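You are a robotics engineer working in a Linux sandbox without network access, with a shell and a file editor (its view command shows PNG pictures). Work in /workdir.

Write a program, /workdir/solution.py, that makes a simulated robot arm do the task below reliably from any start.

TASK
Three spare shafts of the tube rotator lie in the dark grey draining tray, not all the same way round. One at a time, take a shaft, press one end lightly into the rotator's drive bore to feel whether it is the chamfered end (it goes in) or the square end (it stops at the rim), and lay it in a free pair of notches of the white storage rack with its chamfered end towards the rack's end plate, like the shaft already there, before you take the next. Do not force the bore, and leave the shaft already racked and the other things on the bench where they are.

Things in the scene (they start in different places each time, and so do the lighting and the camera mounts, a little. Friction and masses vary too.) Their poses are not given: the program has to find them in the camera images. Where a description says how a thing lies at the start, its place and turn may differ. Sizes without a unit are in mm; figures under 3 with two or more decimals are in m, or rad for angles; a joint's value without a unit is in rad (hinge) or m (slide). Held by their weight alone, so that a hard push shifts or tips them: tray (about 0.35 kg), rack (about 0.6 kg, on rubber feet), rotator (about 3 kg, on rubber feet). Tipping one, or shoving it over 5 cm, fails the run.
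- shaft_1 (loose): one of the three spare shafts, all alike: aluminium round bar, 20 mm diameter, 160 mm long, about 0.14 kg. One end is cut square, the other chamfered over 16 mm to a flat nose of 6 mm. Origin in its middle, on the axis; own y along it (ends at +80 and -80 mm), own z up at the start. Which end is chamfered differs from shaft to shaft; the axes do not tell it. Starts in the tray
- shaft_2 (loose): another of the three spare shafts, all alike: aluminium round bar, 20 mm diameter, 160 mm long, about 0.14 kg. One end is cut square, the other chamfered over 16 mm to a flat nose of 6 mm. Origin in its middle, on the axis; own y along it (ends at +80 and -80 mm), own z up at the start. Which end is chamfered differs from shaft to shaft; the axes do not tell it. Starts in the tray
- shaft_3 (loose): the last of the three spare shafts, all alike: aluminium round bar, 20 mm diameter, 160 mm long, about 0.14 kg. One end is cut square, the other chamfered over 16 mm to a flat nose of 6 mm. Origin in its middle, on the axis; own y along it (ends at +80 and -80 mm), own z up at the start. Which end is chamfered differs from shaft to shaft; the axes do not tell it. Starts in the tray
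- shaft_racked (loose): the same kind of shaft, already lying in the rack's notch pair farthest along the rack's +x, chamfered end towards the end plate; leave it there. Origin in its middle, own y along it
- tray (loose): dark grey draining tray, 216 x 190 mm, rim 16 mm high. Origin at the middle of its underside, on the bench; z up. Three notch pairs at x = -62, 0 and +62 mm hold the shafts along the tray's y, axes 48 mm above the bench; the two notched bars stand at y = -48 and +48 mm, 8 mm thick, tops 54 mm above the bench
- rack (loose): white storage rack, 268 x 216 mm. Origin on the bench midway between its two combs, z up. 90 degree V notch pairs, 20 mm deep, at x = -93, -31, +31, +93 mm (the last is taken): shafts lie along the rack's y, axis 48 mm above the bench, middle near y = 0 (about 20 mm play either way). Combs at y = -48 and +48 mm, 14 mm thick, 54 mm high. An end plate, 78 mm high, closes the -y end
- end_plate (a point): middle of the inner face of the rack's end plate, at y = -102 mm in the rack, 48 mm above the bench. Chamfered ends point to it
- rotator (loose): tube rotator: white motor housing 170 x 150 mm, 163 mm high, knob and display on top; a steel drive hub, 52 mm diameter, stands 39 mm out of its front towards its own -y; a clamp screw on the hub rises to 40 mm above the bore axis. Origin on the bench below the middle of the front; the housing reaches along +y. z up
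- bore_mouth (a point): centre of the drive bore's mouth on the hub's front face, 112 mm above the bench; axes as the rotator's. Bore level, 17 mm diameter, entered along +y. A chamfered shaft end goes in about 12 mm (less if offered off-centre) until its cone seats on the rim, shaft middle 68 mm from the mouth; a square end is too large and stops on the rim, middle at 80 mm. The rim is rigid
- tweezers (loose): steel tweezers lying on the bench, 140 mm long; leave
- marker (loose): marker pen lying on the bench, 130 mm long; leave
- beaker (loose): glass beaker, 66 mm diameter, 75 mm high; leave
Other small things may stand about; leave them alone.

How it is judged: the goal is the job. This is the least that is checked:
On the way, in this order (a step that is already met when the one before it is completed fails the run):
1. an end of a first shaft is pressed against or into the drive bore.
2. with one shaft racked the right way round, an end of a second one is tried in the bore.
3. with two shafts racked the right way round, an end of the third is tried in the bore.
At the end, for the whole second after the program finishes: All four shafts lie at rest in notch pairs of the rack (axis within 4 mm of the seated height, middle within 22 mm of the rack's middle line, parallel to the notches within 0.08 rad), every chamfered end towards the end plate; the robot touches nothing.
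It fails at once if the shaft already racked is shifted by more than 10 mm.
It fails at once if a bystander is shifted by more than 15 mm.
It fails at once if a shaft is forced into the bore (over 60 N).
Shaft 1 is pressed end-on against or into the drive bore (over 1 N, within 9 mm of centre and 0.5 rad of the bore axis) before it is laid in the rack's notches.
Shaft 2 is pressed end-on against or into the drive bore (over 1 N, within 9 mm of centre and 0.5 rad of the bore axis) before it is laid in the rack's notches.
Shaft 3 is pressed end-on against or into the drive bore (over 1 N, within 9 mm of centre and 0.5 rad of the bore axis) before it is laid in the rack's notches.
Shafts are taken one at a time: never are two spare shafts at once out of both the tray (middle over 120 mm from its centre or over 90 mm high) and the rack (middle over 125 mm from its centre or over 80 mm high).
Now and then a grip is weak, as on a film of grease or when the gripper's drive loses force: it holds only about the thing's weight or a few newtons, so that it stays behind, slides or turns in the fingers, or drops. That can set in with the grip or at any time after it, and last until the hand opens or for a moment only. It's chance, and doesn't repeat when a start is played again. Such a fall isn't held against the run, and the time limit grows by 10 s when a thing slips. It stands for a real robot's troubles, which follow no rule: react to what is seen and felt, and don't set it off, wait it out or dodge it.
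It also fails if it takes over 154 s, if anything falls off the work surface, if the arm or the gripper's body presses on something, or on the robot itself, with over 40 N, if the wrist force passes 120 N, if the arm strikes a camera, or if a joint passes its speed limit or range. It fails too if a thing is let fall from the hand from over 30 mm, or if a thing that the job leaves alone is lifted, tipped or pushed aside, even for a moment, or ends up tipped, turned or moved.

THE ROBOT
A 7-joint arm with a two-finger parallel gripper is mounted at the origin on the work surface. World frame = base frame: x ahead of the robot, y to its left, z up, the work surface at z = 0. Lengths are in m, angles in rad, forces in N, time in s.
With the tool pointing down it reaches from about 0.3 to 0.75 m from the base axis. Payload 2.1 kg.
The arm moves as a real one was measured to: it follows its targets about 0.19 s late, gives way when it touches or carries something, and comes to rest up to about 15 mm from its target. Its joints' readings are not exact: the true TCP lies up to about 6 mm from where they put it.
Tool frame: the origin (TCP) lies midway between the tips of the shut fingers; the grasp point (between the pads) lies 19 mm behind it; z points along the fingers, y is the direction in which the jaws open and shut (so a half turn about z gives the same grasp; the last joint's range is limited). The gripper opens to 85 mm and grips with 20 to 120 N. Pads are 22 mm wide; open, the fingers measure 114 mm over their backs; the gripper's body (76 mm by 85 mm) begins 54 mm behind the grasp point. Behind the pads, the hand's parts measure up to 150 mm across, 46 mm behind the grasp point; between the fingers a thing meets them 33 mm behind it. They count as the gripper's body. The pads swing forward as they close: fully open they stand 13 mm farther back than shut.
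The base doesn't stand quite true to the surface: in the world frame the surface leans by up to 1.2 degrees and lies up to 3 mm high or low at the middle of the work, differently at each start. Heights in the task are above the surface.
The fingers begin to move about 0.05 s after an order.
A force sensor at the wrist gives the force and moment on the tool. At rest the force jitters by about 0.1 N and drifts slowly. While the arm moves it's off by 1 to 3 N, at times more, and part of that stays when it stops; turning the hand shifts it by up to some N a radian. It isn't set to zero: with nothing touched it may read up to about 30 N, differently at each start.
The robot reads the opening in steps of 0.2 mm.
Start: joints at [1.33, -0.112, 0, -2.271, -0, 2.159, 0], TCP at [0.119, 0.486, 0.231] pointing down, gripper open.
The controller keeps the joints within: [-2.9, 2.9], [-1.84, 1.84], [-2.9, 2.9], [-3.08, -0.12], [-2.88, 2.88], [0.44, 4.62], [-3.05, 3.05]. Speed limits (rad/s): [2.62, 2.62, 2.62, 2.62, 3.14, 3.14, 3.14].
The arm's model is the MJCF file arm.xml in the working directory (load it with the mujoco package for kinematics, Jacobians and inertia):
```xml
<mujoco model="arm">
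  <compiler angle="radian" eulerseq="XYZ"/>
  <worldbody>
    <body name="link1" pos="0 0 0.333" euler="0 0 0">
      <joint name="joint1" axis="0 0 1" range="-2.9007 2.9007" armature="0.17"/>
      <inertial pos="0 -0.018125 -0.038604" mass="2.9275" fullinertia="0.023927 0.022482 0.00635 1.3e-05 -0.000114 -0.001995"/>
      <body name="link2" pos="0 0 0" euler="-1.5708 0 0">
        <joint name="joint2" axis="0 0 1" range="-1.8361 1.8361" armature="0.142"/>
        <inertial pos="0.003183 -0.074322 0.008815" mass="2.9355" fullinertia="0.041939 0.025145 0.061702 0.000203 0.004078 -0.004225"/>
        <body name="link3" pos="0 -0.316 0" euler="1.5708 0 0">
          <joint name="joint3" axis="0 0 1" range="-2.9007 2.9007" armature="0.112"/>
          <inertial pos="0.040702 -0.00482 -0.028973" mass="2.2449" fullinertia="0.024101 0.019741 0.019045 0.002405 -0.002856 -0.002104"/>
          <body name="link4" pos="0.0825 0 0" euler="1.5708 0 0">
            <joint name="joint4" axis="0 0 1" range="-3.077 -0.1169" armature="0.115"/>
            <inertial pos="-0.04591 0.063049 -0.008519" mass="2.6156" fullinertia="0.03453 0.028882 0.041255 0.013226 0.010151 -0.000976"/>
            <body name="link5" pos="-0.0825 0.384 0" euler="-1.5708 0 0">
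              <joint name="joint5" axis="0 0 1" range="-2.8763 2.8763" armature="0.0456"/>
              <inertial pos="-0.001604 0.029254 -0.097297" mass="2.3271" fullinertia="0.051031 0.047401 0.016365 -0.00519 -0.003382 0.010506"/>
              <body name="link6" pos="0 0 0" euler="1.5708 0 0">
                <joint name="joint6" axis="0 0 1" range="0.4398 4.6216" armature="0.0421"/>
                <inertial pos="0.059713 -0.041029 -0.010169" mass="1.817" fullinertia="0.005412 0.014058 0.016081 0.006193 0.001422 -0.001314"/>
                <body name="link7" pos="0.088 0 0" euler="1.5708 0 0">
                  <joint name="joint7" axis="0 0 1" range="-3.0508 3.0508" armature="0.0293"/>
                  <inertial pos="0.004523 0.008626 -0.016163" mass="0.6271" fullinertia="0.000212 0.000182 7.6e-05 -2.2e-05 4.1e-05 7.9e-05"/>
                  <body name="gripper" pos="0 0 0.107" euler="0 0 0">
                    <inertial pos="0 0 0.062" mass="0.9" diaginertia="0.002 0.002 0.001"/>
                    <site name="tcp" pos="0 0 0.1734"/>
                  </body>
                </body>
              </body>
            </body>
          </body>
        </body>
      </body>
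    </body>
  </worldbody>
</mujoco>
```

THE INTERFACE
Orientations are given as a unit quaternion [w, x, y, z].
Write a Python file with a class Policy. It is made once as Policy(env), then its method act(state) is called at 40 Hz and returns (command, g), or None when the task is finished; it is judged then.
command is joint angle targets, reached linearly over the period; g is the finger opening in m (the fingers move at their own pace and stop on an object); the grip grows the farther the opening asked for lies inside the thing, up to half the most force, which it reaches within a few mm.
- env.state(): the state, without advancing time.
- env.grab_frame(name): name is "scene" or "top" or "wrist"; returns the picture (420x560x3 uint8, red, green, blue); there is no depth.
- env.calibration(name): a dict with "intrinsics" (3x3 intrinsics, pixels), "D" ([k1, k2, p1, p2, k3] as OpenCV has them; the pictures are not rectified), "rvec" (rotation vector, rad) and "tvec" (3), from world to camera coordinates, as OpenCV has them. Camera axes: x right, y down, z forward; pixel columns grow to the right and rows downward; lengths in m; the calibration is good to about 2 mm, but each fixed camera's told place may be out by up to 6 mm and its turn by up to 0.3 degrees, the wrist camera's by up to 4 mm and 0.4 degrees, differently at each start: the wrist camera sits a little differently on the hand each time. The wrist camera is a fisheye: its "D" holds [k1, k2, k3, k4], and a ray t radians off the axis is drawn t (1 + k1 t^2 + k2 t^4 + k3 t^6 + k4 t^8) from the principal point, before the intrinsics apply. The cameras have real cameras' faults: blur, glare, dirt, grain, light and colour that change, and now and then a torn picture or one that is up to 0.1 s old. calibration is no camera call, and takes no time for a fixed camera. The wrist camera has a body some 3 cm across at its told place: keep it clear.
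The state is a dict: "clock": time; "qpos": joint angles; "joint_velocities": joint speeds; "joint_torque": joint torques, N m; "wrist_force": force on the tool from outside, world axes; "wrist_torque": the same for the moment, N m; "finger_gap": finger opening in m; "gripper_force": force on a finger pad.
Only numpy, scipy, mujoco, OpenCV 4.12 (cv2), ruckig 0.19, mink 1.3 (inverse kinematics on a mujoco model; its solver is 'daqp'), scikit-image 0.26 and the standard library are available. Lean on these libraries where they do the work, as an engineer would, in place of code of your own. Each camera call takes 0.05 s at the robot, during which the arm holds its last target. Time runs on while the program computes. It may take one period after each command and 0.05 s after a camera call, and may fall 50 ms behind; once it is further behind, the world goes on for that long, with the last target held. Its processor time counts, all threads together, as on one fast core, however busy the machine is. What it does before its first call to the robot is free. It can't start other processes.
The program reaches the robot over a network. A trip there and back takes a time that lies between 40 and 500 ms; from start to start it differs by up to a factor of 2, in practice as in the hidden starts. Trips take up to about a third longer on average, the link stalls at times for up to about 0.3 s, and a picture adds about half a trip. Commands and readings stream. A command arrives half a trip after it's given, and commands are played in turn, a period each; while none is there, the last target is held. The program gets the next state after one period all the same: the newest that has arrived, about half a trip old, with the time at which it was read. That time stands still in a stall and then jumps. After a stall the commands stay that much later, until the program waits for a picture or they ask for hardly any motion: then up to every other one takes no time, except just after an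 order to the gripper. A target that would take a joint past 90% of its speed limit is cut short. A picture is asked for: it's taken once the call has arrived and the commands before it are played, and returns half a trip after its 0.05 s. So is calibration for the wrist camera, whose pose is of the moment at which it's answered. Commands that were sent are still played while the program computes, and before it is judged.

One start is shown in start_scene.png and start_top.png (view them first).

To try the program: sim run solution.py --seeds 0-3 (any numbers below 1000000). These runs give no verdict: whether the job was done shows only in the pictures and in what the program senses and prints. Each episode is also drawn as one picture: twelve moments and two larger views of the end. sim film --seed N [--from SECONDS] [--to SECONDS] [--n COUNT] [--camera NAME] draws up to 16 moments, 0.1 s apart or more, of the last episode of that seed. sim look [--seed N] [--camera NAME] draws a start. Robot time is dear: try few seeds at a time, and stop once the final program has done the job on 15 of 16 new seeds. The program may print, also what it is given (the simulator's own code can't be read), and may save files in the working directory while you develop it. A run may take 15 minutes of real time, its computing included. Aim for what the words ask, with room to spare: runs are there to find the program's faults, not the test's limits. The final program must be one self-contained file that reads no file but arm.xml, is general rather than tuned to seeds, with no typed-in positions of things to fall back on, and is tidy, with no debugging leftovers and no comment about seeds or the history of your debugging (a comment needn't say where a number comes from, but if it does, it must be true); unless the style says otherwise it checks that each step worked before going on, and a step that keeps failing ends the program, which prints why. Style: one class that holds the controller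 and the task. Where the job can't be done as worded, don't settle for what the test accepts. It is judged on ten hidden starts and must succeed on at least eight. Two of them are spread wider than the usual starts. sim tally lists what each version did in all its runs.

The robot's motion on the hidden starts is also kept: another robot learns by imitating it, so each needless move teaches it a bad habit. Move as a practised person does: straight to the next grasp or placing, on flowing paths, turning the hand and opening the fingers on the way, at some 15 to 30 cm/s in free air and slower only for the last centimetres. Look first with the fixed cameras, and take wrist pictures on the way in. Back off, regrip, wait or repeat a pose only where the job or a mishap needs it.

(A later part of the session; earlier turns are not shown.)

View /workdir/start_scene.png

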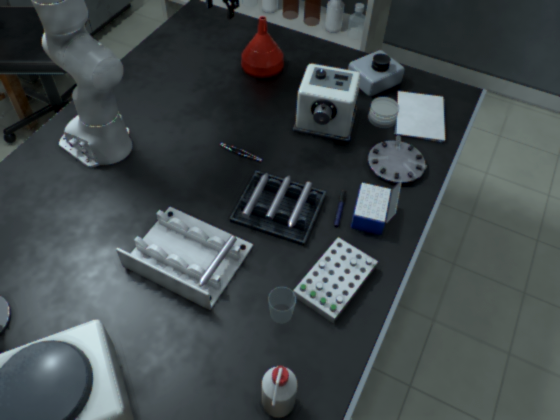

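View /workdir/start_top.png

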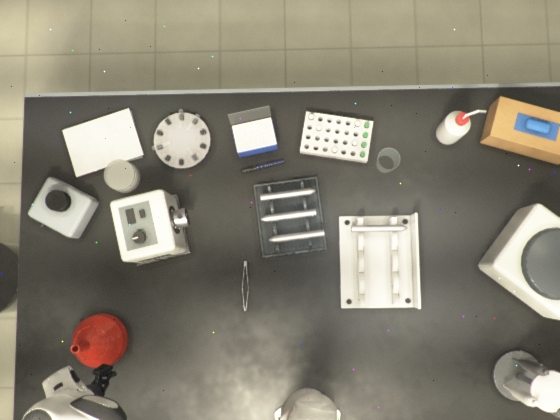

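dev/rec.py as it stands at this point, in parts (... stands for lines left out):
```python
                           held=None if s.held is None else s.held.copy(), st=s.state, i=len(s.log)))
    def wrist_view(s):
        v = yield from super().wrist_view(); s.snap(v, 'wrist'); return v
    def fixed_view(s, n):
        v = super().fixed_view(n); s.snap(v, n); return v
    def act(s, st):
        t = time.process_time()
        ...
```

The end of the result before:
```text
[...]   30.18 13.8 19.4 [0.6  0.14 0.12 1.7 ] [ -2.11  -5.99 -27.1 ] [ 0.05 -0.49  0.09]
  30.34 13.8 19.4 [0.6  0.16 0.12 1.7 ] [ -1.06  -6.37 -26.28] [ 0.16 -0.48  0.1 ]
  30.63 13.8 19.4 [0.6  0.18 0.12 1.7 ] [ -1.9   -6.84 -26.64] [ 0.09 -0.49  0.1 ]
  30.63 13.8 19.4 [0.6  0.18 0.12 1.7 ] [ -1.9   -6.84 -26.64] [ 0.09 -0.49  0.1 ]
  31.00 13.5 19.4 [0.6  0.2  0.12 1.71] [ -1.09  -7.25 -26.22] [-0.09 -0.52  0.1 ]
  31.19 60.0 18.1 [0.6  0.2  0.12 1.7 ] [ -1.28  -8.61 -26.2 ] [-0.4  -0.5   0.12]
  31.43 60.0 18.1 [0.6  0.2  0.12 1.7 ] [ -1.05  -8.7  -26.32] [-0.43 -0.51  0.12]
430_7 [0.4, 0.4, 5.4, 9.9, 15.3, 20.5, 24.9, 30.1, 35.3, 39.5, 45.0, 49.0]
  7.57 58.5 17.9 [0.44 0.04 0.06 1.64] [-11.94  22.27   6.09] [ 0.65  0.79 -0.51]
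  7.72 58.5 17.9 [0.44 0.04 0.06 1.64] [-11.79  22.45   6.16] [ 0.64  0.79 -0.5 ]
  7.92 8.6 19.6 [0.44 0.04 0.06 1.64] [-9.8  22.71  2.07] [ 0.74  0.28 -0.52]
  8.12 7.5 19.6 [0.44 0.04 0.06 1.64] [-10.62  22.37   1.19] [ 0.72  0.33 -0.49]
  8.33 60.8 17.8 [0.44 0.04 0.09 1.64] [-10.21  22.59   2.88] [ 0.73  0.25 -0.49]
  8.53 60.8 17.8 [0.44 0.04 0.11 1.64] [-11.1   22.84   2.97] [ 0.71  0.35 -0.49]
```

```bash
cd /workdir; mkdir -p old; mv data/r_* old/; cp solution.py old/v1.py; python - <<'E'
s=open('dev/part1.py').read()
a=s.index('def shaft_end');b=s.index('def turn(pose)')
s=s[:a]+'''def rack_models():
    """The rack's base in plan, and the whole rack."""
    x, y, base, plate = *RACK_SIZE, RACK_BASE, PLATE_HEIGHT
    dots = [arc((i * 0.115, j * 0.086, base), X, Y, 0.0066, -1, 10) for i in (1, -1) for j in (1, -1)]
    sides = [line((s * x, -y, base), (s * x, y, base), s * X, 1, step=0.005) for s in (1, -1)]
    plate_ends = [line((s * x, PLATE_FACE, 0.03), (s * x, PLATE_FACE, plate), s * X, 1, step=0.005) for s in (1, -1)]
    ends = [line((-x, y, base), (x, y, base), Y, 1), line((-x, -0.1095, plate), (x, -0.1095, plate), -Y, 1)]
    return np.vstack([rectangle(-x, x, -y, y, base, 1), *dots]), np.vstack([*dots, *sides, *plate_ends, *ends])


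def tray_rim():
    x, y = TRAY_SIZE - 0.0012
    return np.vstack([rectangle(-x - 0.003, x + 0.003, -y - 0.003, y + 0.003, TRAY_RIM_HEIGHT, 1),
                      rectangle(-x + 0.003, x - 0.003, -y + 0.003, y - 0.003, TRAY_RIM_HEIGHT, -1)])


def tray_shafts(notches):
    """The bright backs of the shafts in the given tray notches."""
    return np.vstack([rod((x, -0.064, SEAT_HEIGHT), (x, 0.064, SEAT_HEIGHT), 0.008, 1) for x in notches])


def rotator_models():
    """The rotator's top in plan, the whole rotator, and what the wrist camera sees of its front."""
    top, r = ROTATOR_HEIGHT, 0.0074
    x, front, back = 0.085 - r, r, 0.150 - r
    panel = rectangle(-0.059, 0.059, 0.042, 0.126, top, -1)
    display = rectangle(0.010, 0.050, 0.086, 0.108, top, -1)
    plan = np.vstack([rectangle(-x, x, front, back, top - r, 1, r), panel, display])
    hub = np.vstack([arc(MOUTH, X, Z, 0.0256, -1, 36), arc(MOUTH[2] * Z, X, Z, 0.0403, -1, 20, (10, 170)),
                     *[arc((0, -0.0043, MOUTH[2]), X, Z, 0.0403, -1, 6, span) for span in ((-35, 0), (180, 215))]])
    sides = [line((s * x, 0.012, top - r), (s * x, 0.080, top - r), s * X, 1, r, 0.004) for s in (1, -1)]
    corners = [line((s * x, front, 0.040), (s * x, front, 0.150), s * X, 0, r, 0.005) for s in (1, -1)]
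    return plan, np.vstack([plan, hub]), np.vstack([hub, *sides, *corners])


RACK_PLAN, RACK = rack_models()
TRAY_RIM = tray_rim()
ROTATOR_PLAN, ROTATOR, ROTATOR_FRONT = rotator_models()
SHAFT_PLAN = np.vstack([rod(-0.074 * X, 0.074 * X, 0.008, 1, 0.005),
                        *[line((s * 0.078, -0.004, 0), (s * 0.078, 0.004, 0), s * X, 1, step=0.002) for s in (1, -1)]])
SHAFT_FLANKS = rod(0.025 * X, 0.055 * X, RADIUS, 0, 0.002)


'''+s[b:]
s=s.replace('''SEATED_DEPTH = 0.012
''','''ROTATOR_HEIGHT = 0.163
TRAY_SIZE, TRAY_FLOOR, TRAY_RIM_HEIGHT = np.array([0.108, 0.095]), 0.004, 0.016    # sizes are half sizes
RACK_SIZE, RACK_BASE = np.array([0.134, 0.108]), 0.013
BAR_PLACE, BAR_HEIGHT, NOTCH_BOTTOM = 0.048, 0.054, 0.034
PLATE_FACE, PLATE_HEIGHT = -0.102, 0.078
''')
s=s.replace('''def widen(scores):
    return np.array([cv2.dilate(layer, np.ones((3, 3), np.uint8)) for layer in scores])''','''def widen(scores, cells=3):
    return np.array([cv2.dilate(layer, np.ones((cells, cells), np.uint8)) for layer in scores])''')
s=s.replace('''CELL, CELLS, CORNER = 0.005, (160, 288), np.array([0.10, -0.72])
''','''CELL, CELLS, CORNER = 0.005, (160, 288), np.array([0.10, -0.72])
BENCH = CORNER + CELL * np.moveaxis(np.indices(CELLS), 0, -1)
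''')
s=s.replace('''    cells = np.moveaxis(np.indices(CELLS), 0, -1)
    pixels = project(view, np.dstack([CORNER + CELL * cells, np.full(CELLS, height)]))''','''    pixels = project(view, np.dstack([BENCH, np.full(CELLS, height)]))''')
s=s.replace("np.r_[CORNER + CELL * np.array([i, j]), 0,","np.r_[BENCH[i, j], 0,")
s=s.replace('''def wrap(angle''','''def shifted(pose, offset):
    return pose + np.r_[offset, 0, 0, 0]


def wrap(angle''')
a=s.index('# ---------------------------------------------------------------------------------------------\n# Searching')
s=s[:a]+'''def read_end(view, shaft, reach):
    """Measure the front end of a shaft against a dark ground; None if there is no shaft.

    Gives how far the tip lies `ahead` of and `aside` from where the pose puts it, and its `taper`:
    the width just behind the tip over that of the body, about 0.55 chamfered and 0.9 square.
    """
    along, across = np.arange(0.026, HALF_LENGTH + reach, 0.0005), np.linspace(-0.020, 0.020, 81)
    axis = turn(shaft) @ X
    side = unit(np.cross(view.eye - shaft[:3], axis))
    strip = sample(view.grey, project(view, shaft[:3] + along[:, None, None] * axis + across[:, None] * side))
    right, left = strip[:, :10].mean(axis=1), strip[:, -10:].mean(axis=1)
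    ridge = ndimage.uniform_filter1d(strip, 7, axis=1)[:, 28:53].max(axis=1) - np.maximum(left, right)
    contrast = np.median(ridge[:40])
    if contrast < 1.0:
        return None
    tip = np.argmax(np.cumsum(np.minimum(ridge / contrast, 1) - 0.35))
    if not 40 <= tip < len(along) - 1:
        return None
    excess = strip - np.linspace(right, left, len(across)).T

    def section(rows):
        profile = excess[rows].mean(axis=0)
        cover = np.clip((profile / profile[12:-12].max() - 0.15) / 0.45, 0, 1)[8:-8]
        return cover.sum(), cover @ across[8:-8] / max(cover.sum(), 1)

    (nose, nose_middle), (body, body_middle) = section(slice(tip - 10, tip - 2)), section(slice(max(tip - 56, 0), tip - 34))
    return SimpleNamespace(ahead=along[tip] - HALF_LENGTH, aside=(nose_middle + body_middle) / 2, taper=nose / max(body, 1))


def without(view, shafts):
    """The view with the given shafts blanked out."""
    clear = view.clear.copy()
    for shaft in shafts:
        flanks = placed(rod(-0.09 * X, 0.09 * X, 0.014, 0), shaft)
        cv2.fillConvexPoly(clear, cv2.convexHull(draw(view, flanks)[0].round().astype(np.int32)), 0)
    return SimpleNamespace(**{**vars(view), "clear": clear})


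'''+s[a:]
open('dev/part1.py','w').write(s)

s=open('dev/part2.py').read()
s='\n\n'+s[s.index('# ---------------------------------------------------------------------------------------------\n# Paths'):s.index('class Policy')]
s=s[:s.index('SLIDE_FORWARD =')]+'''SLIDE_FORWARD = np.array([0.78, 0.28, 0.65, 1.20, 1.22, 0.80, 0.40])
SLIDE_BACK = np.array([-0.65, -1.92, -0.40, -0.62, -1.15, -0.47, -0.40])

HAND_TO_TOOL = np.diag([-1.0, 1.0, -1.0])
FINGERTIP = 0.019               # below the grasp point
HAND_HULL = np.array([(x, s * y, z) for s in (1, -1) for x, y, z in (
    (0.016, 0.036, -0.022), (0.024, 0.080, 0.046), (0.040, 0.060, 0.100), (-0.100, 0.100, 0.050))])
OPEN, SHUT = 0.046, 0.008
FIRM_GRIP = 30.0                # N on a pad
WEIGHT = 1.4                    # of a shaft, N
CARRY_HEIGHT, OVER_ROTATOR = 0.115, 0.220
LOOK_HEIGHT = 0.075             # of the grasp point over a shaft, for a picture
STANDOFF = 0.055                # of a held shaft's tip from the bore, for a picture
PROBE_DEPTH, PROBE_PUSH = 0.013, 4.5
WENT_IN, SLID = 0.0060, 0.018   # depths beyond which an end has entered, and the grip must have given
TOUCH = 2.2                     # N
TRIES = 3


class Policy:
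    """The task runs as one generator that yields a command every control period."""

    def __init__(self, env):
        self.env = env
        self.model = mujoco.MjModel.from_xml_path("arm.xml")
        self.data = mujoco.MjData(self.model)
        self.reference = mink.Configuration(self.model)
        self.reach = mink.FrameTask("tcp", "site", position_cost=1.0, orientation_cost=0.3)
        self.elbow = mink.PostureTask(self.model, cost=0.05 * np.eye(7)[2], gain=0.02)
        self.elbow.set_target(np.zeros(7))
        self.limits = [mink.ConfigurationLimit(self.model, min_distance_from_limits=0.08)]
        self.templates = {"rack": plan_spectra(RACK_PLAN, np.pi), "rotator": plan_spectra(ROTATOR_PLAN, 2 * np.pi),
                          "tray": plan_spectra(tray_shafts(TRAY_NOTCHES), np.pi),
                          "shaft": plan_spectra(SHAFT_PLAN, np.pi)}
        self.opening = OPEN
        self.sliding = np.zeros(7)          # which way each joint is being driven, -1 to 1
        self.push = np.zeros(3)             # force the hand is to exert, a held shaft's weight included
        self.readings = deque(maxlen=160)
        self.held = None                    # the held shaft's pose in the hand
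        self.tapers = []                    # what the pictures have shown of its front end
        self.lost_at = None                 # where the hand was when it lost a shaft not yet found again
        self.waiting = list(TRAY_NOTCHES)   # tray notches whose shafts have not had their turn
        self.filled = [RACK_TAKEN]
        self.camera_trued = self.rack_seen = False
        self.task = self.run()

    def act(self, state):
        self.state = state
        self.readings.append(state)
        try:
            return next(self.task, None)
        except RuntimeError as reason:
            print(f"Giving up: {reason}")
            return None

    # ----- the arm -----

    def kinematics(self, q):
        self.data.qpos[:] = q
        mujoco.mj_fwdPosition(self.model, self.data)

    def hand(self, state=None):
        """The hand's pose as read; its heading is counted without wrapping."""
        q = (state or self.state)["qpos"]
        self.kinematics(q)
        axes = self.data.site_xmat[0].reshape(3, 3) @ HAND_TO_TOOL
        angles = Rotation.from_matrix(axes).as_euler("ZYX")
        rough = q[0] + q[2] - q[6] + np.pi
        angles[0] = rough + wrap(angles[0] - rough)
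        return np.r_[self.data.site_xpos[0] + FINGERTIP * axes[:, 2], angles]

    def force(self, state=None):
        return self.level @ (state or self.state)["wrist_force"]

    def servo_gains(self, q):
        self.kinematics(q)
        flange = np.zeros((6, 7))
        mujoco.mj_jacBody(self.model, self.data, flange[:3], flange[3:], self.model.body("gripper").id)
        return (JOINT_STIFFNESS + flange.T * FLANGE_STIFFNESS @ flange,
                JOINT_DAMPING + flange.T * FLANGE_DAMPING @ flange)

    def holding_torque(self, target):
        """Of a resting arm that has been given `target`: the joint torques the servo does not
        account for, and the torques that a unit of gravity along each axis would call for."""
        q, centre = self.state["qpos"], np.zeros((3, 7))
        torque = self.state["joint_torque"] - self.servo_gains(q)[0] @ (target - q)
        mujoco.mj_jacSubtreeCom(self.model, self.data, centre, 1)
        return torque, self.model.body_subtreemass[1] * centre.T

    def command(self, q, velocity=np.zeros(7), acceleration=np.zeros(7)):
        """The target at which the servo gives just the torque that this motion and the push need."""
        stiffness, damping = self.servo_gains(q)
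        inertial, tip = np.zeros(7), np.zeros((3, 7))
        mujoco.mj_mulM(self.model, self.data, inertial, acceleration)
        mujoco.mj_jacSite(self.model, self.data, tip, None, 0)
        self.sliding += 0.6 * (np.tanh(velocity / 0.003) - self.sliding)
        friction = (SLIDE_FORWARD * (1 + self.sliding) + SLIDE_BACK * (1 - self.sliding)) / 2
        torque = inertial + damping @ velocity + friction + tip.T @ self.push
        low, high = self.model.jnt_range.T
        return np.clip(q + np.linalg.solve(stiffness, torque), low + 0.02, high - 0.02), self.opening

    def solve(self, pose):
        axes = turn(pose)
        self.reach.set_target(mink.SE3.from_rotation_and_translation(
            mink.SO3.from_matrix(axes @ HAND_TO_TOOL), pose[:3] - FINGERTIP * axes[:, 2]))
        velocity = mink.solve_ik(self.reference, [self.reach, self.elbow], PERIOD, "daqp", 1e-8, limits=self.limits)
        self.reference.integrate_inplace(velocity, PERIOD)
        return self.reference.q

    def follow(self, path, until=lambda: False, push=None):
        """Play a path, taking up `push` near its end; ease to a stop and return False if `until` holds."""
        poses = self.pose + np.vstack([np.zeros(6), np.cumsum(path, axis=0)])
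        first_push, last_push = self.push, self.push if push is None else push
        before = now = self.reference.q
        phase, rate = 0.0, 1.0
        while phase < len(path) and rate > 0:
            if rate < 1 or until():
                rate = max(rate - 1 / 16, 0)
            phase = min(phase + rate, len(path))
            index = min(int(phase), len(path) - 1)
            self.pose = poses[index] + (phase - index) * path[index]
            self.push = last_push + (first_push - last_push) * min((len(path) - phase) / min(len(path), 12), 1)
            after = self.solve(self.pose)
            yield self.command(now, (after - before) / (2 * PERIOD), (after - 2 * now + before) / PERIOD ** 2)
            before, now = now, after
        return rate == 1

    def pause(self, seconds, until=lambda: False):
        for _ in range(round(seconds / PERIOD)):
            if until():
                return
            yield self.command(self.reference.q)

    def settle(self):
        """Hold until the readings show the arm at rest under the last target."""
        for _ in range(round(1.8 / PERIOD)):
            command = self.command(self.reference.q)
            yield command
            torque, gravity = self.holding_torque(command[0])
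            if np.abs(torque - 9.81 * gravity @ Z).max() < 0.3 and np.abs(self.state["joint_velocities"]).max() < 0.012:
                return

    def rebase(self):
        """Plan on from where the resting arm really is."""
        self.reference.update(self.state["qpos"])
        self.pose = self.hand()

    def near_rotator(self, positions, margin):
        local = (positions - self.rotator[:3]) @ turn(self.rotator)
        outside = np.maximum(np.abs(local[..., :2] - [0, 0.075]) - [0.085, 0.075], 0)
        return np.linalg.norm(outside, axis=-1) <= margin

    def crossing(self, start, goal):
        """A level move that bows over the tray if it passes it at a distance: nothing tall stands there."""
        change = (goal - start) * [1, 1, 0, 1, 1, 1]
        path, length = stroke(change), np.linalg.norm(change[:2])
        if length > 0.25:
            ahead, to_tray = change[:2] / length, self.tray[:2] - start[:2]
            share = to_tray @ ahead / length
            aside = to_tray - share * length * ahead
            if 0.15 < share < 0.85:
                bow = unit(aside) * np.clip(np.linalg.norm(aside) - 0.09, 0, 0.06)
                progress = np.r_[0, np.cumsum(path[:, :2] @ ahead)] / length
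                path[:, :2] += np.outer(np.diff(4 * progress * (1 - progress)), bow)
        return path

    def route(self, goal, creep=0.0, back=None):
        """One arc to the goal: out by `back` or else up, across, and down, the last `creep` slowly."""
        across = self.crossing(self.pose if back is None else shifted(self.pose, back), goal)
        near = self.near_rotator(self.pose[:3] + np.cumsum(across[:, :3], axis=0), 0.09) & (back is None)
        height = max(OVER_ROTATOR if near.any() else CARRY_HEIGHT, goal[2], self.pose[2])
        rise, drop = height - self.pose[2], height - goal[2]
        path = blend(stroke(rise * Z), across, np.inf if rise < 0.02 else 0.1 if near.any() else 0.3)
        if back is not None:
            path = blend(stroke(back, NEAR), path, 0.2)
        if creep:
            return blend(path, approach(np.r_[-drop * Z, 0, 0, 0], -creep * Z), 0.3)
        clear_for = PERIOD * np.argmax(np.r_[near[::-1], True])
        return blend(path, stroke(-drop * Z, NEAR), min(clear_for, 0.4 + drop / NEAR))

    # ----- the cameras -----

    def level_frame(self, target):
        """Find which way is up from the torques that hold the resting arm, and stand the model so."""
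        torque, gravity = self.holding_torque(target)
        up = unit(np.linalg.lstsq(gravity, torque, rcond=None)[0])
        lean = Rotation.align_vectors(Z, up)[0] if up[2] > np.cos(0.035) else Rotation.identity()
        self.level = lean.as_matrix()
        self.model.body_pos[1] = self.levelled(self.model.body_pos[1])
        self.model.body_quat[1] = lean.as_quat(scalar_first=True)

    def levelled(self, position):
        mid_reach = 0.5 * X
        return mid_reach + self.level @ (position - mid_reach)

    def placement(self, calibration):
        rotation = cv2.Rodrigues(np.asarray(calibration["rvec"], float))[0].T
        return self.level @ rotation, self.levelled(-rotation @ calibration["tvec"])

    def mount_wrist_camera(self):
        """Note the wrist camera's place on the hand, and the part of its picture that shows the bench."""
        self.lens = self.env.calibration("wrist")
        hand, (rotation, eye) = self.hand(), self.placement(self.lens)
        self.camera_axes, self.camera_place = turn(hand).T @ rotation, turn(hand).T @ (eye - hand[:3])
        view = make_view(np.zeros((420, 560, 3), np.uint8), self.lens, self.camera_axes, self.camera_place)
        self.wrist_clear = np.zeros_like(view.clear)
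        cv2.ellipse(self.wrist_clear, (view.K[:2, 2], 2.54 * np.diag(view.K)[:2], 0), 1, -1)
        cv2.fillConvexPoly(self.wrist_clear, cv2.convexHull(project(view, HAND_HULL).astype(np.int32)), 0)
        self.wrist_clear[:4] = 0

    def true_camera(self, view, aside):
        """The jaws centre a shaft, so one seen `aside` of them shows the camera's sideways error."""
        self.camera_place = self.camera_place - aside * Y
        view.eye = point(self.pose, self.camera_place)

    def fixed_view(self, name, picture=None):
        calibration = self.env.calibration(name)
        picture = self.env.grab_frame(name) if picture is None else picture
        return make_view(picture, calibration, *self.placement(calibration))

    def wrist_view(self):
        """Take a wrist picture with the arm at rest."""
        yield from self.pause(0.15)
        picture = self.env.grab_frame("wrist")
        self.state = self.env.state()
        self.rebase()
        view = make_view(picture, self.lens, turn(self.pose) @ self.camera_axes, point(self.pose, self.camera_place))
        view.clear = self.wrist_clear
        return view

    def survey(self):
        """Find tray, rack and rotator in the fixed cameras."""
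        target = self.state["qpos"].copy()
        yield target, self.opening
        picture = self.env.grab_frame("top")
        self.state = self.env.state()
        self.level_frame(target)
        self.mount_wrist_camera()
        self.rebase()
        things = {"tray": (SEAT_HEIGHT, np.vstack([tray_shafts(TRAY_NOTCHES), TRAY_RIM]), (0,), 0.35),
                  "rack": (RACK_BASE, RACK, (0, np.pi), 0.5),
                  "rotator": (ROTATOR_HEIGHT, ROTATOR, np.arange(4) * np.pi / 2, 0.45)}
        found = {}
        for attempt in range(TRIES):
            self.first_views = [self.fixed_view("top", None if attempt else picture), self.fixed_view("scene")]
            for name in things.keys() - found.keys():
                *description, good_enough = things[name]
                pose, quality = locate(self.first_views, self.templates[name], *description)
                print('survey', name, pose, quality)  #D
                if quality > good_enough:
                    found[name] = pose
            if len(found) == len(things):
                self.tray, self.rack, self.rotator = (found[name] for name in things)
                self.tray[3] = self.rotator[3] + wrap(self.tray[3] - self.rotator[3], np.pi)
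                return
        raise RuntimeError(f"the fixed cameras do not show the {' or '.join(things.keys() - found.keys())}")

    # ----- shafts and their places -----

    def seat(self, holder, x, flipped=False):
        """Pose of a shaft in a notch pair, its front end towards the holder's +y unless flipped."""
        return np.r_[point(holder, np.array([x, 0, SEAT_HEIGHT])), holder[3] + np.pi / 2 + np.pi * flipped, 0, 0]

    def at_bore(self, depth):
        """Pose of a shaft whose front end is `depth` inside the bore."""
        return np.r_[point(self.rotator, MOUTH + (depth - HALF_LENGTH) * Y), self.rotator[3] + np.pi / 2, 0, 0]

    def other_shafts(self):
        return [self.seat(self.tray, x) for x in self.waiting] + [self.seat(self.rack, x) for x in self.filled]

    def hand_for(self, shaft, grip=None):
        """The hand pose that holds a shaft as in `grip`, headed so that the last joint can reach it."""
        hand = compose(shaft, relative(self.held if grip is None else grip, np.zeros(6)))
        mid_range = np.arctan2(hand[1], hand[0]) + np.pi
        hand[3] = mid_range + wrap(hand[3] - mid_range)
        return hand

    def dropped(self):
        if self.held is not None and not 0.014 < self.state["finger_gap"] < 0.024:
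            print('%.1f dropped' % self.state['clock'], self.hand())  #D
            self.lost_at, self.held, self.push = self.hand(), None, np.zeros(3)
        return self.held is None

    def slipping(self):
        return self.dropped() or self.state["gripper_force"] < FIRM_GRIP

    def release(self):
        self.opening, self.push, self.held = OPEN, np.zeros(3), None
        yield from self.pause(0.25)

    def grasp(self, shaft, grip=np.zeros(6)):
        """Go down on a shaft and close on it; True once the grip is firm."""
        yield from self.follow(approach(self.hand_for(shaft, grip) - self.pose, -0.008 * Z))
        for _ in range(TRIES):
            self.opening = SHUT
            yield from self.pause(1.8, lambda: self.state["finger_gap"] < 0.021)
            yield from self.pause(0.4, lambda: self.state["gripper_force"] > FIRM_GRIP)
            print('%.1f grasp' % self.state['clock'], (self.hand() - self.pose) * 1e3, self.state['finger_gap'], self.state['gripper_force'])  #D
            gripped = 0.014 < self.state["finger_gap"] < 0.024
            if gripped and self.state["gripper_force"] > FIRM_GRIP:
                self.held, self.push = relative(self.hand(), shaft) * [1, 0, 1, 0, 1, 0], WEIGHT * Z
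                return True
            yield from self.release()
            yield from self.pause(1.5, lambda: self.state["finger_gap"] > 0.025)
            if not gripped:
                break
        return False

    def lower_into(self, seat, back=None):
        """Carry the held shaft to a notch pair and down until it bears; returns how high above the
        seat that is, or None if the shaft was lost."""
        goal = self.hand_for(seat)
        path = self.route(shifted(goal, -0.003 * Z), 0.013, back)
        for _ in range(TRIES + 1):
            yield from self.follow(path, self.dropped, push=-0.5 * Z)
            yield from self.settle()
            if self.dropped():
                return None
            bottom = self.hand()
            way_down = [self.force(reading)[2] for reading in list(self.readings)[::-3]
                        if 0.004 < np.linalg.norm((self.hand(reading) - bottom)[:4]) < 0.05]
            print('%.1f LOWER' % self.state['clock'], (bottom - goal) * 1e3, self.force()[2] - np.median(way_down), len(way_down))  #D
            if not way_down or self.force()[2] - np.median(way_down) > TOUCH:
                break
            path = stroke(-0.004 * Z, CREEP)
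        return bottom[2] - goal[2]

    # ----- taking a shaft from the tray -----

    def look_into_tray(self, notch):
        """The pose of the shaft in a tray notch, or None if the notch is empty."""
        yield from self.follow(self.route(self.hand_for(shifted(self.seat(self.tray, notch), LOOK_HEIGHT * Z), np.zeros(6))))
        for _ in range(TRIES):
            view = yield from self.wrist_view()
            rough, _ = fit(view, np.vstack([TRAY_RIM, tray_shafts([notch, *self.waiting])]), self.tray,
                           (0.01, 0.01, 0.004, 0.03, 0, 0), (0.024, 0.024, 0.006), 0.002)
            tray, quality = fit(view, TRAY_RIM, rough, (0.004, 0.004, 0.003, 0.02, 0, 0))
            seat = self.seat(tray, notch)
            end = read_end(view, seat, 0.035)
            print('%.1f tray' % self.state['clock'], tray * 1e3, '%.2f' % quality, end)  #D
            if quality > 0.2:
                self.tray = tray
                if end is None or abs(end.aside) > 0.005:
                    return None
                self.tapers = [end.taper]
                return shifted(seat, end.ahead * turn(seat) @ X)
        raise RuntimeError("the wrist camera does not show the tray")

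    def take(self, notch):
        """Take the shaft from its tray notch, bringing it back there first if it has fallen."""
        shaft = None
        if self.lost_at is None or np.linalg.norm((self.lost_at - self.seat(self.tray, notch))[:2]) < 0.04:
            shaft = yield from self.look_into_tray(notch)
        if shaft is None and (yield from self.pick_up_fallen()):
            yield from self.put_back(notch)
            if self.lost_at is None:
                shaft = yield from self.look_into_tray(notch)
        if shaft is None:
            return False
        self.lost_at = None
        return (yield from self.grasp(shaft))

    def put_back(self, notch):
        """Lay the held shaft in its tray notch, to take a fresh grip."""
        print('put back')  #D
        if not self.dropped():
            yield from self.lower_into(self.seat(self.tray, notch))
        yield from self.release()

    # ----- trying an end in the bore -----

    def look_at_bore(self):
        """Find the bore and the held shaft's tip; True if the shaft sits firmly as it was taken."""
        for _ in range(TRIES):
            view = yield from self.wrist_view()
            if self.dropped():
                return False
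            end = read_end(view, compose(self.pose, self.held), 0.04)
            if end and not self.camera_trued:
                self.camera_trued = True
                self.true_camera(view, end.aside)
                self.tray = shifted(self.tray, end.aside * turn(self.tray) @ X)
                end.aside = 0.0
            rotator, quality = fit(view, ROTATOR_FRONT, np.r_[self.rotator[:2], self.tray[2], self.rotator[3:]],
                                   (0.01, 0.01, 0.005, 0.03, 0, 0), (0.026, 0.026, 0.004), 0.002)
            print('%.1f rotator' % self.state['clock'], rotator * 1e3, '%.2f' % quality, self.held * 1e3, end)  #D
            if quality > 0.3 and abs(rotator[2] - self.tray[2]) < 0.008:
                break
        else:
            raise RuntimeError("the wrist camera does not show the rotator's hub")
        self.rotator = rotator
        # Both stand on the same bench, and the hub gives its height better than the tray's rim does.
        correction = 0.7 * (rotator[2] - self.tray[2])
        self.tray[2] += correction
        self.held[2] += correction
        # Things on the bench beyond the tip can make the shaft look longer, never shorter.
        if end and not -0.005 < end.ahead < 0.016:
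            self.held[0] += end.ahead
            return False
        if end and end.ahead < 0.004:
            self.held[0] += end.ahead / 2
            self.tapers.append(end.taper)
        return not self.slipping()

    def press(self):
        """Press the front end lightly into the bore; returns how deep it stops, None if it does not."""
        axis, untouched = turn(self.rotator) @ Y, self.force()
        path = approach(self.hand_for(self.at_bore(PROBE_DEPTH)) - self.pose, 0.020 * axis)
        for _ in range(TRIES):
            yield from self.follow(path, self.dropped, push=WEIGHT * Z + PROBE_PUSH * axis)
            yield from self.settle()
            if self.dropped():
                return None
            depth = (point(self.hand(), self.held[:3]) - self.at_bore(0)[:3]) @ axis
            print('%.1f PROBE' % self.state['clock'], turn(self.rotator).T @ (point(compose(self.hand(), self.held), HALF_LENGTH * X) - point(self.rotator, MOUTH)) * 1e3, turn(self.rotator).T @ (self.force() - untouched), np.round(self.tapers, 2))  #D
            if depth > SLID or (untouched - self.force()) @ axis > TOUCH:
                break
            path = stroke(0.003 * axis, CREEP)
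        else:
            depth = np.inf
        self.push = WEIGHT * Z
        return depth if depth <= SLID else None

    def try_end(self):
        """Feel whether the front end is the chamfered one; None if it takes a fresh grip to tell.

        A nose that misses the bore feels square, and a square end sliding through a weak grip feels
        chamfered, so unless the pictures agree the hand backs off to check the grip and its aim.
        """
        if not (yield from self.follow(self.route(self.hand_for(self.at_bore(-STANDOFF))), self.slipping)):
            return None
        if not (yield from self.look_at_bore()):
            return None
        for _ in range(2):
            depth = yield from self.press()
            if self.dropped():
                return None
            taper = np.mean(self.tapers)
            if depth is not None and (taper < 0.72 if depth > WENT_IN else taper > 0.76):
                return depth > WENT_IN
            yield from self.follow(stroke(self.hand_for(self.at_bore(-STANDOFF)) - self.pose, NEAR), self.dropped)
            if not (yield from self.look_at_bore()):
                return None
            if depth is not None and (depth > WENT_IN or np.mean(self.tapers) > 0.68):
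                return depth > WENT_IN
        return None

    # ----- racking -----

    def look_at_rack(self):
        for _ in range(TRIES):
            view = yield from self.wrist_view()
            shafts = [] if self.dropped() else [compose(self.pose, self.held)]
            if shafts:
                seen, quality = fit(view, SHAFT_FLANKS, shafts[0], (0.002, 0.002, 0, 0, 0, 0), (0, 0.003, 0), 0.0005)
                print('flanks', relative(self.pose, seen)[1] * 1e3, '%.2f' % quality)  #D
                if quality > 0.6:
                    self.true_camera(view, relative(self.pose, seen)[1])
            rack, quality = fit(without(view, shafts), RACK, np.r_[self.rack[:2], self.tray[2], self.rack[3:]],
                                (0.01, 0.01, 0.002, 0.03, 0, 0), (0.026, 0.026, 0), 0.002)
            print('%.1f rack' % self.state['clock'], rack * 1e3, '%.2f' % quality)  #D
            if quality > 0.35:
                self.rack, self.rack_seen = rack, True
                return view
        raise RuntimeError("the wrist camera does not show the rack")

    def lay(self, slot, flipped):
        """Lay the held shaft in a pair of rack notches; True if it ends up seated there."""
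        def above():
            return self.hand_for(shifted(self.seat(self.rack, slot, flipped), (CARRY_HEIGHT - SEAT_HEIGHT) * Z), np.zeros(6))

        back = -0.045 * turn(self.rotator) @ Y
        for attempt in range(2):
            if attempt or not self.rack_seen:
                if not (yield from self.follow(self.route(above(), back=back), self.dropped)):
                    return False
                back = None
                yield from self.look_at_rack()
                if self.dropped():
                    return False
            height = yield from self.lower_into(self.seat(self.rack, slot, flipped), back)
            if height is None:
                return False
            if abs(height) < 0.006:
                yield from self.release()
                return True
            back, self.push = None, WEIGHT * Z
        # It bore at the wrong height twice, so it sits askew in the grip: let it settle, then look.
        yield from self.release()
        yield from self.follow(self.route(above()))
        view = yield from self.look_at_rack()
        _, quality = fit(view, SHAFT_FLANKS, self.seat(self.rack, slot, flipped), (0.001, 0.001, 0, 0, 0, 0))
        print('seated?', quality)  #D
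        if quality < 0.35:
            self.lost_at = self.pose
        return self.lost_at is None

    # ----- fetching a fallen shaft -----

    def ground(self, points):
        """Height of whatever is known to lie under each point."""
        def bars(x, y, notches, thickness):
            profile = NOTCH_BOTTOM + np.abs(x[..., None] - notches).min(axis=-1)
            return np.minimum(profile, BAR_HEIGHT) * (np.abs(np.abs(y) - BAR_PLACE) < thickness / 2)

        def local(pose):
            return np.moveaxis((points - pose[:3]) @ turn(pose), -1, 0)[:2]

        x, y = local(self.tray)
        edge = np.minimum(TRAY_SIZE[0] - np.abs(x), TRAY_SIZE[1] - np.abs(y))
        tray = np.maximum(np.where(edge < 0.004, TRAY_RIM_HEIGHT, TRAY_FLOOR), bars(x, y, TRAY_NOTCHES, 0.008))
        heights = [tray * (edge > 0), ROTATOR_HEIGHT * self.near_rotator(points, 0)]
        x, y = local(self.rack)
        rack = np.maximum(np.where(y < PLATE_FACE, PLATE_HEIGHT, RACK_BASE),
                          bars(x, y, (RACK_TAKEN, *RACK_NOTCHES), 0.014))
        heights.append(rack * (np.abs(x) < RACK_SIZE[0]) * (np.abs(y) < RACK_SIZE[1]))
        for x, y in map(local, self.other_shafts()):
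            heights.append((SEAT_HEIGHT + RADIUS) * (np.abs(x) < HALF_LENGTH) * (np.abs(y) < 0.006))
        return self.tray[2] + np.max(heights, axis=0)

    def rested(self, shaft):
        """The pose with the height and slope at which a shaft in that place comes to rest."""
        flat = shaft * [1, 1, 0, 1, 0, 0]
        along, across = np.linspace(-0.073, 0.073, 50), np.array([-0.005, 0, 0.005])
        points = flat[:3] + (along[:, None, None] * X + across[:, None] * Y) @ turn(flat).T
        least = (self.ground(points) + np.sqrt(RADIUS ** 2 - across ** 2)).max(axis=1)
        slopes = np.tan(np.radians(sorted(range(-30, 31), key=abs)))
        middles = (least - np.outer(slopes, along)).max(axis=1)
        return flat + [0, 0, middles.min(), 0, -np.arctan(slopes[np.argmin(middles)]), 0]

    def spot_shaft(self, views, near=None):
        """The likeliest place of a shaft that is not accounted for, and how good a match it is."""
        yaws, spectra = self.templates["shaft"]
        at_start = [self.seat(self.tray, x) for x in TRAY_NOTCHES]
        best = None, 0.0
        for height in (0.012, 0.055):
            scores = [np.abs(plan_scores(without(view, self.other_shafts()), spectra, self.tray[2] + height))
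                      for view in views]
            if near is None:
                before = [widen(np.abs(plan_scores(without(view, at_start), spectra, self.tray[2] + height)))
                          for view in self.first_views]
                before.append(widen(np.maximum(*before), 5))
                score = sum(widen(np.maximum(now - then, 0), 5) for now, then in zip(scores, before))
            else:
                score = sum(scores) * (np.linalg.norm(BENCH - near[:2], axis=-1) < 0.05)
            for place in best_places(score, yaws, 3):
                cell = np.round((place[:2] - CORNER) / CELL).astype(int)
                match, shaft = score[:, cell[0], cell[1]].max(), self.rested(place)
                match *= 1 - min(abs(shaft[2] - self.tray[2] - height) / 0.1, 1)
                if match > best[1]:
                    best = shaft, match
        return best

    def best_grip(self, shaft):
        """How to hold a fallen shaft so that the fingers reach deepest beside it."""
        fingers = np.array([(x, s * y, 0) for x in (-0.013, -0.004, 0.004, 0.013) for s in (1, -1)
                            for y in np.arange(0.014, OPEN / 2 + 0.018, 0.003)])
        grips = []
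        for along in (0, 0.012, -0.012, 0.024, -0.024):
            spot = point(shaft, along * X)
            floor = self.ground(spot + fingers @ turn(shaft).T).max()
            grips.append(np.array([-along, 0, min(spot[2] - floor - FINGERTIP - 0.002, 0), 0, 0, 0]))
        return max(grips, key=lambda grip: grip[2] - 0.1 * abs(grip[0]))

    def pick_up_fallen(self):
        """Search the bench for the missing shaft and take it; True if it is then held."""
        yield from self.release()
        self.lost_at = self.pose
        yield from self.follow(self.route(np.r_[self.pose[:2], OVER_ROTATOR, self.pose[3], 0, 0]))
        wrist = yield from self.wrist_view()
        shaft, match = self.spot_shaft([self.fixed_view("top"), self.fixed_view("scene"), wrist])
        print('%.1f spotted' % self.state['clock'], shaft, match)  #D
        if match < 0.3:
            aside = np.r_[point(self.rotator, np.array([0, 0.075, OVER_ROTATOR])), self.pose[3], 0, 0]
            yield from self.follow(self.route(aside))
            return False

        def facing(shaft):
            def awkwardness(pose):
                hand = self.hand_for(pose, np.zeros(6))
                return abs(hand[3] - self.pose[3]) + 10 * self.near_rotator(point(hand, 0.08 * X), 0.03)
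            return min((self.rested(shaft + [0, 0, 0, half, 0, 0]) for half in (0, np.pi)), key=awkwardness)

        shaft = facing(shaft)
        flat = shaft * [1, 1, 1, 1, 0, 0]
        yield from self.follow(self.route(self.hand_for(flat, np.array([0.06, 0, -0.16, 0, 0, 0]))))
        wrist = yield from self.wrist_view()
        shaft, match = self.spot_shaft([wrist], near=shaft)
        print('%.1f closer' % self.state['clock'], shaft, match)  #D
        if match < 0.25:
            return False
        shaft = facing(shaft)
        model = SHAFT_PLAN * np.r_[np.ones(10), 0]
        for _ in range(2):
            shaft = self.rested(fit(wrist, model, shaft, (0.005, 0.005, 0, 0.05, 0, 0), (0.008, 0.006, 0), 0.001)[0])
        grip = self.best_grip(shaft)
        print('fallen', shaft, grip)  #D
        over = self.hand_for(shaft, grip)
        if self.near_rotator(over[:3] + HAND_HULL[[1, 2, 5, 6]] @ turn(over).T, 0.003).any():
            raise RuntimeError("a shaft has fallen too close to the rotator for the hand to reach it")
        yield from self.follow(stroke(shifted(over, 0.07 * Z) - self.pose))
        if (yield from self.grasp(shaft, grip)):
            self.lost_at = None
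        return self.lost_at is None

    # ----- the task -----

    def rack_shaft(self, notch, slot):
        for _ in range(2 * TRIES):
            if not (yield from self.take(notch)):
                continue
            chamfered = yield from self.try_end()
            if chamfered is None:
                yield from self.put_back(notch)
            elif (yield from self.lay(slot, flipped=chamfered)):
                return
        raise RuntimeError("a shaft could not be taken, tried and racked in six attempts")

    def run(self):
        yield from self.survey()
        for slot in RACK_NOTCHES:
            yield from self.rack_shaft(self.waiting.pop(0), slot)
            self.filled.append(slot)
        yield from self.follow(stroke(0.06 * Z))
        yield from self.settle()
'''
s=s.replace("start = max(len(first) - round(overlap / PERIOD), 0)","start = round(max(len(first) - overlap / PERIOD, 0))")
open('dev/part2.py','w').write(s)
E
sed -i 's/^from types import SimpleNamespace/from collections import deque\nfrom types import SimpleNamespace/' dev/part1.py
cat > dev/build.sh <<'E'
cat dev/part1.py dev/part2.py | grep -v '#D$' > solution.py; cat dev/part1.py dev/part2.py dev/rec.py > dev/run.py
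E
python - <<'E'
s=open('dev/rec.py').read()
s=s.replace('''def fixed_view(s, n):
        v = super().fixed_view(n)''','''def fixed_view(s, n, p=None):
        v = super().fixed_view(n, p)''')
open('dev/rec.py','w').write(s)
E
sh dev/build.sh; sim run dev/run.py --seeds 3-6 | grep -v drawn | sed 's/np.float64//g; s/\([0-9]\.[0-9]\{4\}\)[0-9]*/\1/g' | cut -c1-200
```

```text
seed 3: ran (54.44 s, 0.71 s of it while the program computed)
  peaks (forces smoothed over 0.04 s; joint_speed as a share of its limit): {'wrist_N': 11.22, 'joint_speed': 0.67}
  printed:
    survey tray [ 0.559 -0.036  0.     0.418  0.     0.   ] 0.6812
    survey rotator [0.498 0.359 0.    6.167 0.    0.   ] 0.8059
    survey rack [ 0.419 -0.328  0.     6.197  0.     0.   ] 0.9898
    6.1 tray [ 561.042  -38.726   -3.161 6696.366    0.       0.   ] 0.52 namespace(ahead=(0.0030), aside=(-0.0015), taper=np.float32(0.4967))
    8.1 grasp [ 0.725 -0.687  2.559  1.417  1.166 -1.553] 0.0183 58.4406
    10.9 rotator [ 500.72   367.935   -4.431 6159.604    0.       0.   ] 0.79 [ 0.924  0.    -2.557 -0.    -1.164  0.   ] namespace(ahead=(0.0030), aside=0.0, taper=np.float32(0.5602))
    12.8 PROBE [0.5   9.802 0.594] [-0.354 -5.064  0.91 ] [0.5  0.56]
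    flanks 0.9368 0.64
    17.1 rack [ 417.655 -327.159   -1.421 6191.959    0.       0.   ] 0.78
    18.8 LOWER [ 1.57   0.357 -1.299  0.746 -0.554  4.433] 2.6325 8
    22.8 tray [ 559.369  -39.363   -2.713 6690.801    0.       0.   ] 0.54 namespace(ahead=(0.0060), aside=(-0.0024), taper=np.float32(0.4891))
    24.6 grasp [-0.119 -0.429  1.027  1.791  0.573 -1.125] 0.0183 58.4236
    27.5 rotator [ 501.333  367.994   -4.072 6160.198    0.       0.   ] 0.77 [ 0.347 -0.    -1.027 -0.    -0.571  0.   ] namespace(ahead=(0.0020), aside=(-0.0009), taper=np.float32(0.5257))
    29.4 PROBE [-0.008 10.462  0.569] [-0.836 -4.862  1.082] [0.49 0.53]
    33.8 LOWER [ 1.58   0.112 -1.39   1.775 -1.16   3.506] 2.0580 7
    34.7 LOWER [ 1.76   0.036 -1.947  1.835 -1.576  4.072] 8.6074 7
    38.8 tray [ 556.685  -40.427    0.685 6688.364    0.       0.   ] 0.51 namespace(ahead=(0.0175), aside=(-0.0037), taper=np.float32(0.8635))
    40.6 grasp [-0.373 -0.538  0.83   1.266 -0.334 -0.726] 0.0181 58.3338
    43.4 rotator [ 501.458  367.689   -4.075 6159.947    0.       0.   ] 0.75 [ 0.346 -0.    -0.831 -0.     0.335  0.   ] namespace(ahead=(0.0005), aside=(-0.0016), taper=np.float32(1.1035))
    45.3 PROBE [-0.341 -1.465 -1.275] [ -0.401 -10.612   1.058] [0.86 1.1 ]
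    49.7 LOWER [ 1.575 -0.322 -1.154  1.126  2.572 -3.699] 1.1616 5
    50.3 LOWER [ 1.575 -0.311 -1.173  1.14   2.543 -3.667] 1.4195 6
    50.9 LOWER [ 1.747 -0.404 -1.491  1.041  2.809 -4.23 ] 9.1295 6
    tag 417_21
seed 4: ran (54.98 s, 0.71 s of it while the program computed)
  peaks (forces smoothed over 0.04 s; joint_speed as a share of its limit): {'wrist_N': 10.22, 'joint_speed': 0.65}
  printed:
    survey tray [0.517 0.045 0.    2.749 0.    0.   ] 0.7513
    survey rotator [0.488 0.356 0.    0.136 0.    0.   ] 0.8845
    survey rack [ 0.479 -0.337  0.     6.202  0.     0.   ] 0.9905
    6.0 tray [ 526.547   37.453    1.342 -391.567    0.       0.   ] 0.56 namespace(ahead=(0.0090), aside=(0.0012), taper=np.float32(0.5229))
    8.2 grasp [-1.261 -0.362  0.091  0.188  1.533  2.253] 0.0183 58.3822
    10.7 rotator [499.333 352.253  -1.244 134.965   0.      0.   ] 0.88 [ 0.816 -0.    -0.087 -0.    -1.533 -0.   ] namespace(ahead=(0.0020), aside=0.0, taper=np.float32(0.5580))
    12.8 PROBE [-1.276  9.957  0.861] [-0.719 -4.657  1.45 ] [0.52 0.56]
    flanks -1.2143 0.82
    16.9 rack [ 485.612 -341.243    1.141 6198.311    0.       0.   ] 0.80
    18.8 LOWER [ 1.478  0.467  0.315  3.243 -1.751  5.094] 3.7199 5
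    23.1 tray [ 526.993   37.177   -0.699 -391.709    0.       0.   ] 0.57 namespace(ahead=(0.0145), aside=(0.0004), taper=np.float32(0.4965))
    25.2 grasp [-1.407 -0.744  0.384  0.371  0.189  3.213] 0.0184 58.4312
    27.8 rotator [497.686 352.44   -1.268 130.668   0.      0.   ] 0.86 [ 1.224 -0.    -0.38  -0.    -0.191 -0.   ] namespace(ahead=(4.1633e-17), aside=(0.0017), taper=np.float32(0.5449))
    29.8 PROBE [ 0.266 10.41   0.539] [-0.248 -4.425 -0.432] [0.5  0.54]
    34.4 LOWER [ 1.767  1.074 -0.853  0.165 -0.131  5.   ] 4.2782 6
    38.9 tray [ 526.359   37.358   -2.302 -395.603    0.       0.   ] 0.52 namespace(ahead=(0.0170), aside=(0.0008), taper=np.float32(1.0086))
    40.9 grasp [-1.15  -0.866  1.142  0.565 -0.198  1.908] 0.0184 58.4014
    43.6 rotator [497.734 352.388  -1.251 131.826   0.      0.   ] 0.87 [ 1.241 -0.    -1.141 -0.     0.196 -0.   ] namespace(ahead=(0.0005), aside=(0.0029), taper=np.float32(0.9719))
    45.7 PROBE [-0.779 -0.712 -0.978] [ -0.582 -10.033   0.911] [1.01 0.97]
    50.2 LOWER [ 1.425  0.59  -1.937  0.815  2.063 -3.436] 2.1772 7
    51.3 LOWER [ 1.927  0.368 -2.508  1.056  2.988 -4.938] 9.1686 7
    tag 393_8
seed 5: ran (57.08 s, 0.86 s of it while the program computed)
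  peaks (forces smoothed over 0.04 s; joint_speed as a share of its limit): {'wrist_N': 10.81, 'joint_speed': 0.71}
  printed:
    survey rotator [0.533 0.32  0.    5.869 0.    0.   ] 0.8279
    survey tray [0.493 0.045 0.    0.132 0.    0.   ] 0.6950
    survey rack [ 0.453 -0.286  0.     6.15   0.     0.   ] 0.9768
    5.5 tray [ 499.938   43.033   -3.604 6421.004    0.       0.   ] 0.64 namespace(ahead=(0.0180), aside=(0.0005), taper=np.float32(0.8612))
    7.5 grasp [-0.333 -1.139  0.938 -0.057 -0.034  0.474] 0.0183 58.4100
    10.0 rotator [ 540.345  324.537   -4.571 5853.949    0.       0.   ] 0.64 [ 1.083 -0.    -0.938  0.     0.034 -0.   ] namespace(ahead=(0.0010), aside=0.0, taper=np.float32(0.8733))
    12.0 PROBE [-0.29  -1.508 -2.498] [ -0.442 -11.043   1.463] [0.86 0.87]
    flanks -1.0632 0.77
    15.7 rack [ 455.932 -288.709   -3.721 6139.217    0.       0.   ] 0.83
    17.6 LOWER [ 1.003 -0.463  0.971  1.323  2.756 -4.007] 7.3873 6
    21.0 tray [ 499.536   43.724   -3.388 6420.211    0.       0.   ] 0.66 namespace(ahead=(0.0025), aside=(0.0003), taper=np.float32(0.5144))
    22.9 grasp [-0.34  -0.81   0.779  0.498 -0.183  0.543] 0.0183 58.5288
    25.4 rotator [ 539.122  325.008   -4.436 5851.698    0.       0.   ] 0.60 [ 0.756 -0.    -0.779 -0.     0.183 -0.   ] namespace(ahead=(0.0005), aside=(0.0009), taper=np.float32(0.4287))
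    27.3 PROBE [-0.276 10.565  0.685] [-0.683 -5.406  1.681] [0.51 0.43]
    31.9 LOWER [ 1.326 -0.012  0.404  0.594 -0.634  4.36 ] 9.2102 6
    35.8 tray [ 498.099   43.921   -4.73  6418.22     0.       0.   ] 0.61 namespace(ahead=(-0.0044), aside=(-0.0003), taper=np.float32(0.5618))
    37.7 grasp [-0.464 -0.16   0.748 -1.742 -0.502  0.377] 0.0184 60.6229
    put back
    40.4 LOWER [-0.049 -1.031  3.814  0.292  0.322 -0.262] 5.6195 33
    42.6 tray [ 496.956   43.782   -4.862 6414.5      0.       0.   ] 0.62 namespace(ahead=(-0.0004), aside=(-0.0001), taper=np.float32(0.5438))
    44.4 grasp [-0.512 -1.278  0.841 -1.477  0.593  0.355] 0.0184 58.4639
    47.0 rotator [ 539.183  324.961   -4.518 5852.345    0.       0.   ] 0.60 [ 1.202 -0.    -0.84   0.    -0.593 -0.   ] namespace(ahead=(0.0010), aside=(0.0014), taper=np.float32(0.4635))
    48.9 PROBE [-0.318 10.66   0.046] [-0.579 -6.361  1.305] [0.54 0.46]
    53.5 LOWER [ 1.413 -0.144 -0.825  1.847 -0.909  3.828] 7.8087 7
    tag 401_33
seed 6: ran (46.79 s, 0.78 s of it while the program computed)
  peaks (forces smoothed over 0.04 s; joint_speed as a share of its limit): {'wrist_N': 10.59, 'joint_speed': 0.69}
  printed:
    survey rack [ 0.497 -0.255  0.     0.021  0.     0.   ] 0.9631
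    survey tray [0.494 0.055 0.    0.076 0.    0.   ] 0.5420
    survey rotator [0.587 0.246 0.    0.336 0.    0.   ] 0.8249
    4.7 tray [501.896  50.726   6.273  69.406   0.      0.   ] 0.32 namespace(ahead=(-0.0069), aside=(0.0021), taper=np.float32(0.6394))
    6.5 grasp [-0.948 -0.35   0.69   0.87   0.147  0.881] 0.0181 58.3999
    8.9 rotator [594.514 242.773   5.443 323.495   0.      0.   ] 0.32 [ 0.282 -0.    -0.689 -0.    -0.147 -0.   ] namespace(ahead=(0.0025), aside=0.0, taper=np.float32(0.4935))
    10.7 PROBE [-1.709 11.065  1.117] [-1.66 -5.11  0.49] [0.64 0.49]
    flanks -1.7600 0.68
    14.3 rack [ 498.508 -254.166    6.054    9.605    0.       0.   ] 0.72
    16.0 LOWER [ 1.379  1.183  1.234  2.429 -1.018  4.463] 7.1220 7
    20.0 tray [500.385  50.697   4.691  68.017   0.      0.   ] 0.39 namespace(ahead=(0.0115), aside=(0.0020), taper=np.float32(1.0008))
    21.8 grasp [ 0.203 -1.414  1.239  1.032  0.627  0.867] 0.0183 57.0436
    24.1 rotator [592.483 243.038   3.587 318.856   0.      0.   ] 0.40 [ 1.425  0.    -1.238 -0.    -0.628 -0.   ] namespace(ahead=(0.0005), aside=(0.0025), taper=np.float32(0.9884))
    25.9 PROBE [ 0.454 -0.959 -0.781] [ -0.081 -10.392   0.317] [1.   0.99]
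    29.6 LOWER [ 1.483  0.367 -1.183  1.347  2.69  -4.4  ] 5.1937 6
    32.7 tray [498.989  50.803   3.909  65.073   0.      0.   ] 0.37 namespace(ahead=(-0.0019), aside=(0.0009), taper=np.float32(0.5874))
    34.5 grasp [-0.567  0.039  0.714  2.839  1.123  0.37 ] 0.0183 58.4432
    36.7 rotator [592.725 243.067   3.781 315.521   0.      0.   ] 0.43 [-0.077 -0.    -0.714 -0.    -1.124 -0.   ] namespace(ahead=(0.0025), aside=(0.0023), taper=np.float32(0.5302))
    38.5 PROBE [-0.001 10.38   0.69 ] [-0.305 -4.288  0.229] [0.59 0.53]
    42.5 LOWER [ 1.603  0.513 -1.361 -0.11  -1.304  5.135] 1.9434 5
    43.0 LOWER [ 1.597  0.511 -1.357 -0.122 -1.306  5.141] 1.9639 5
    43.5 LOWER [ 1.634  0.524 -2.124 -0.032 -1.34   5.204] 8.9852 6
    tag 430_7
4 run
```

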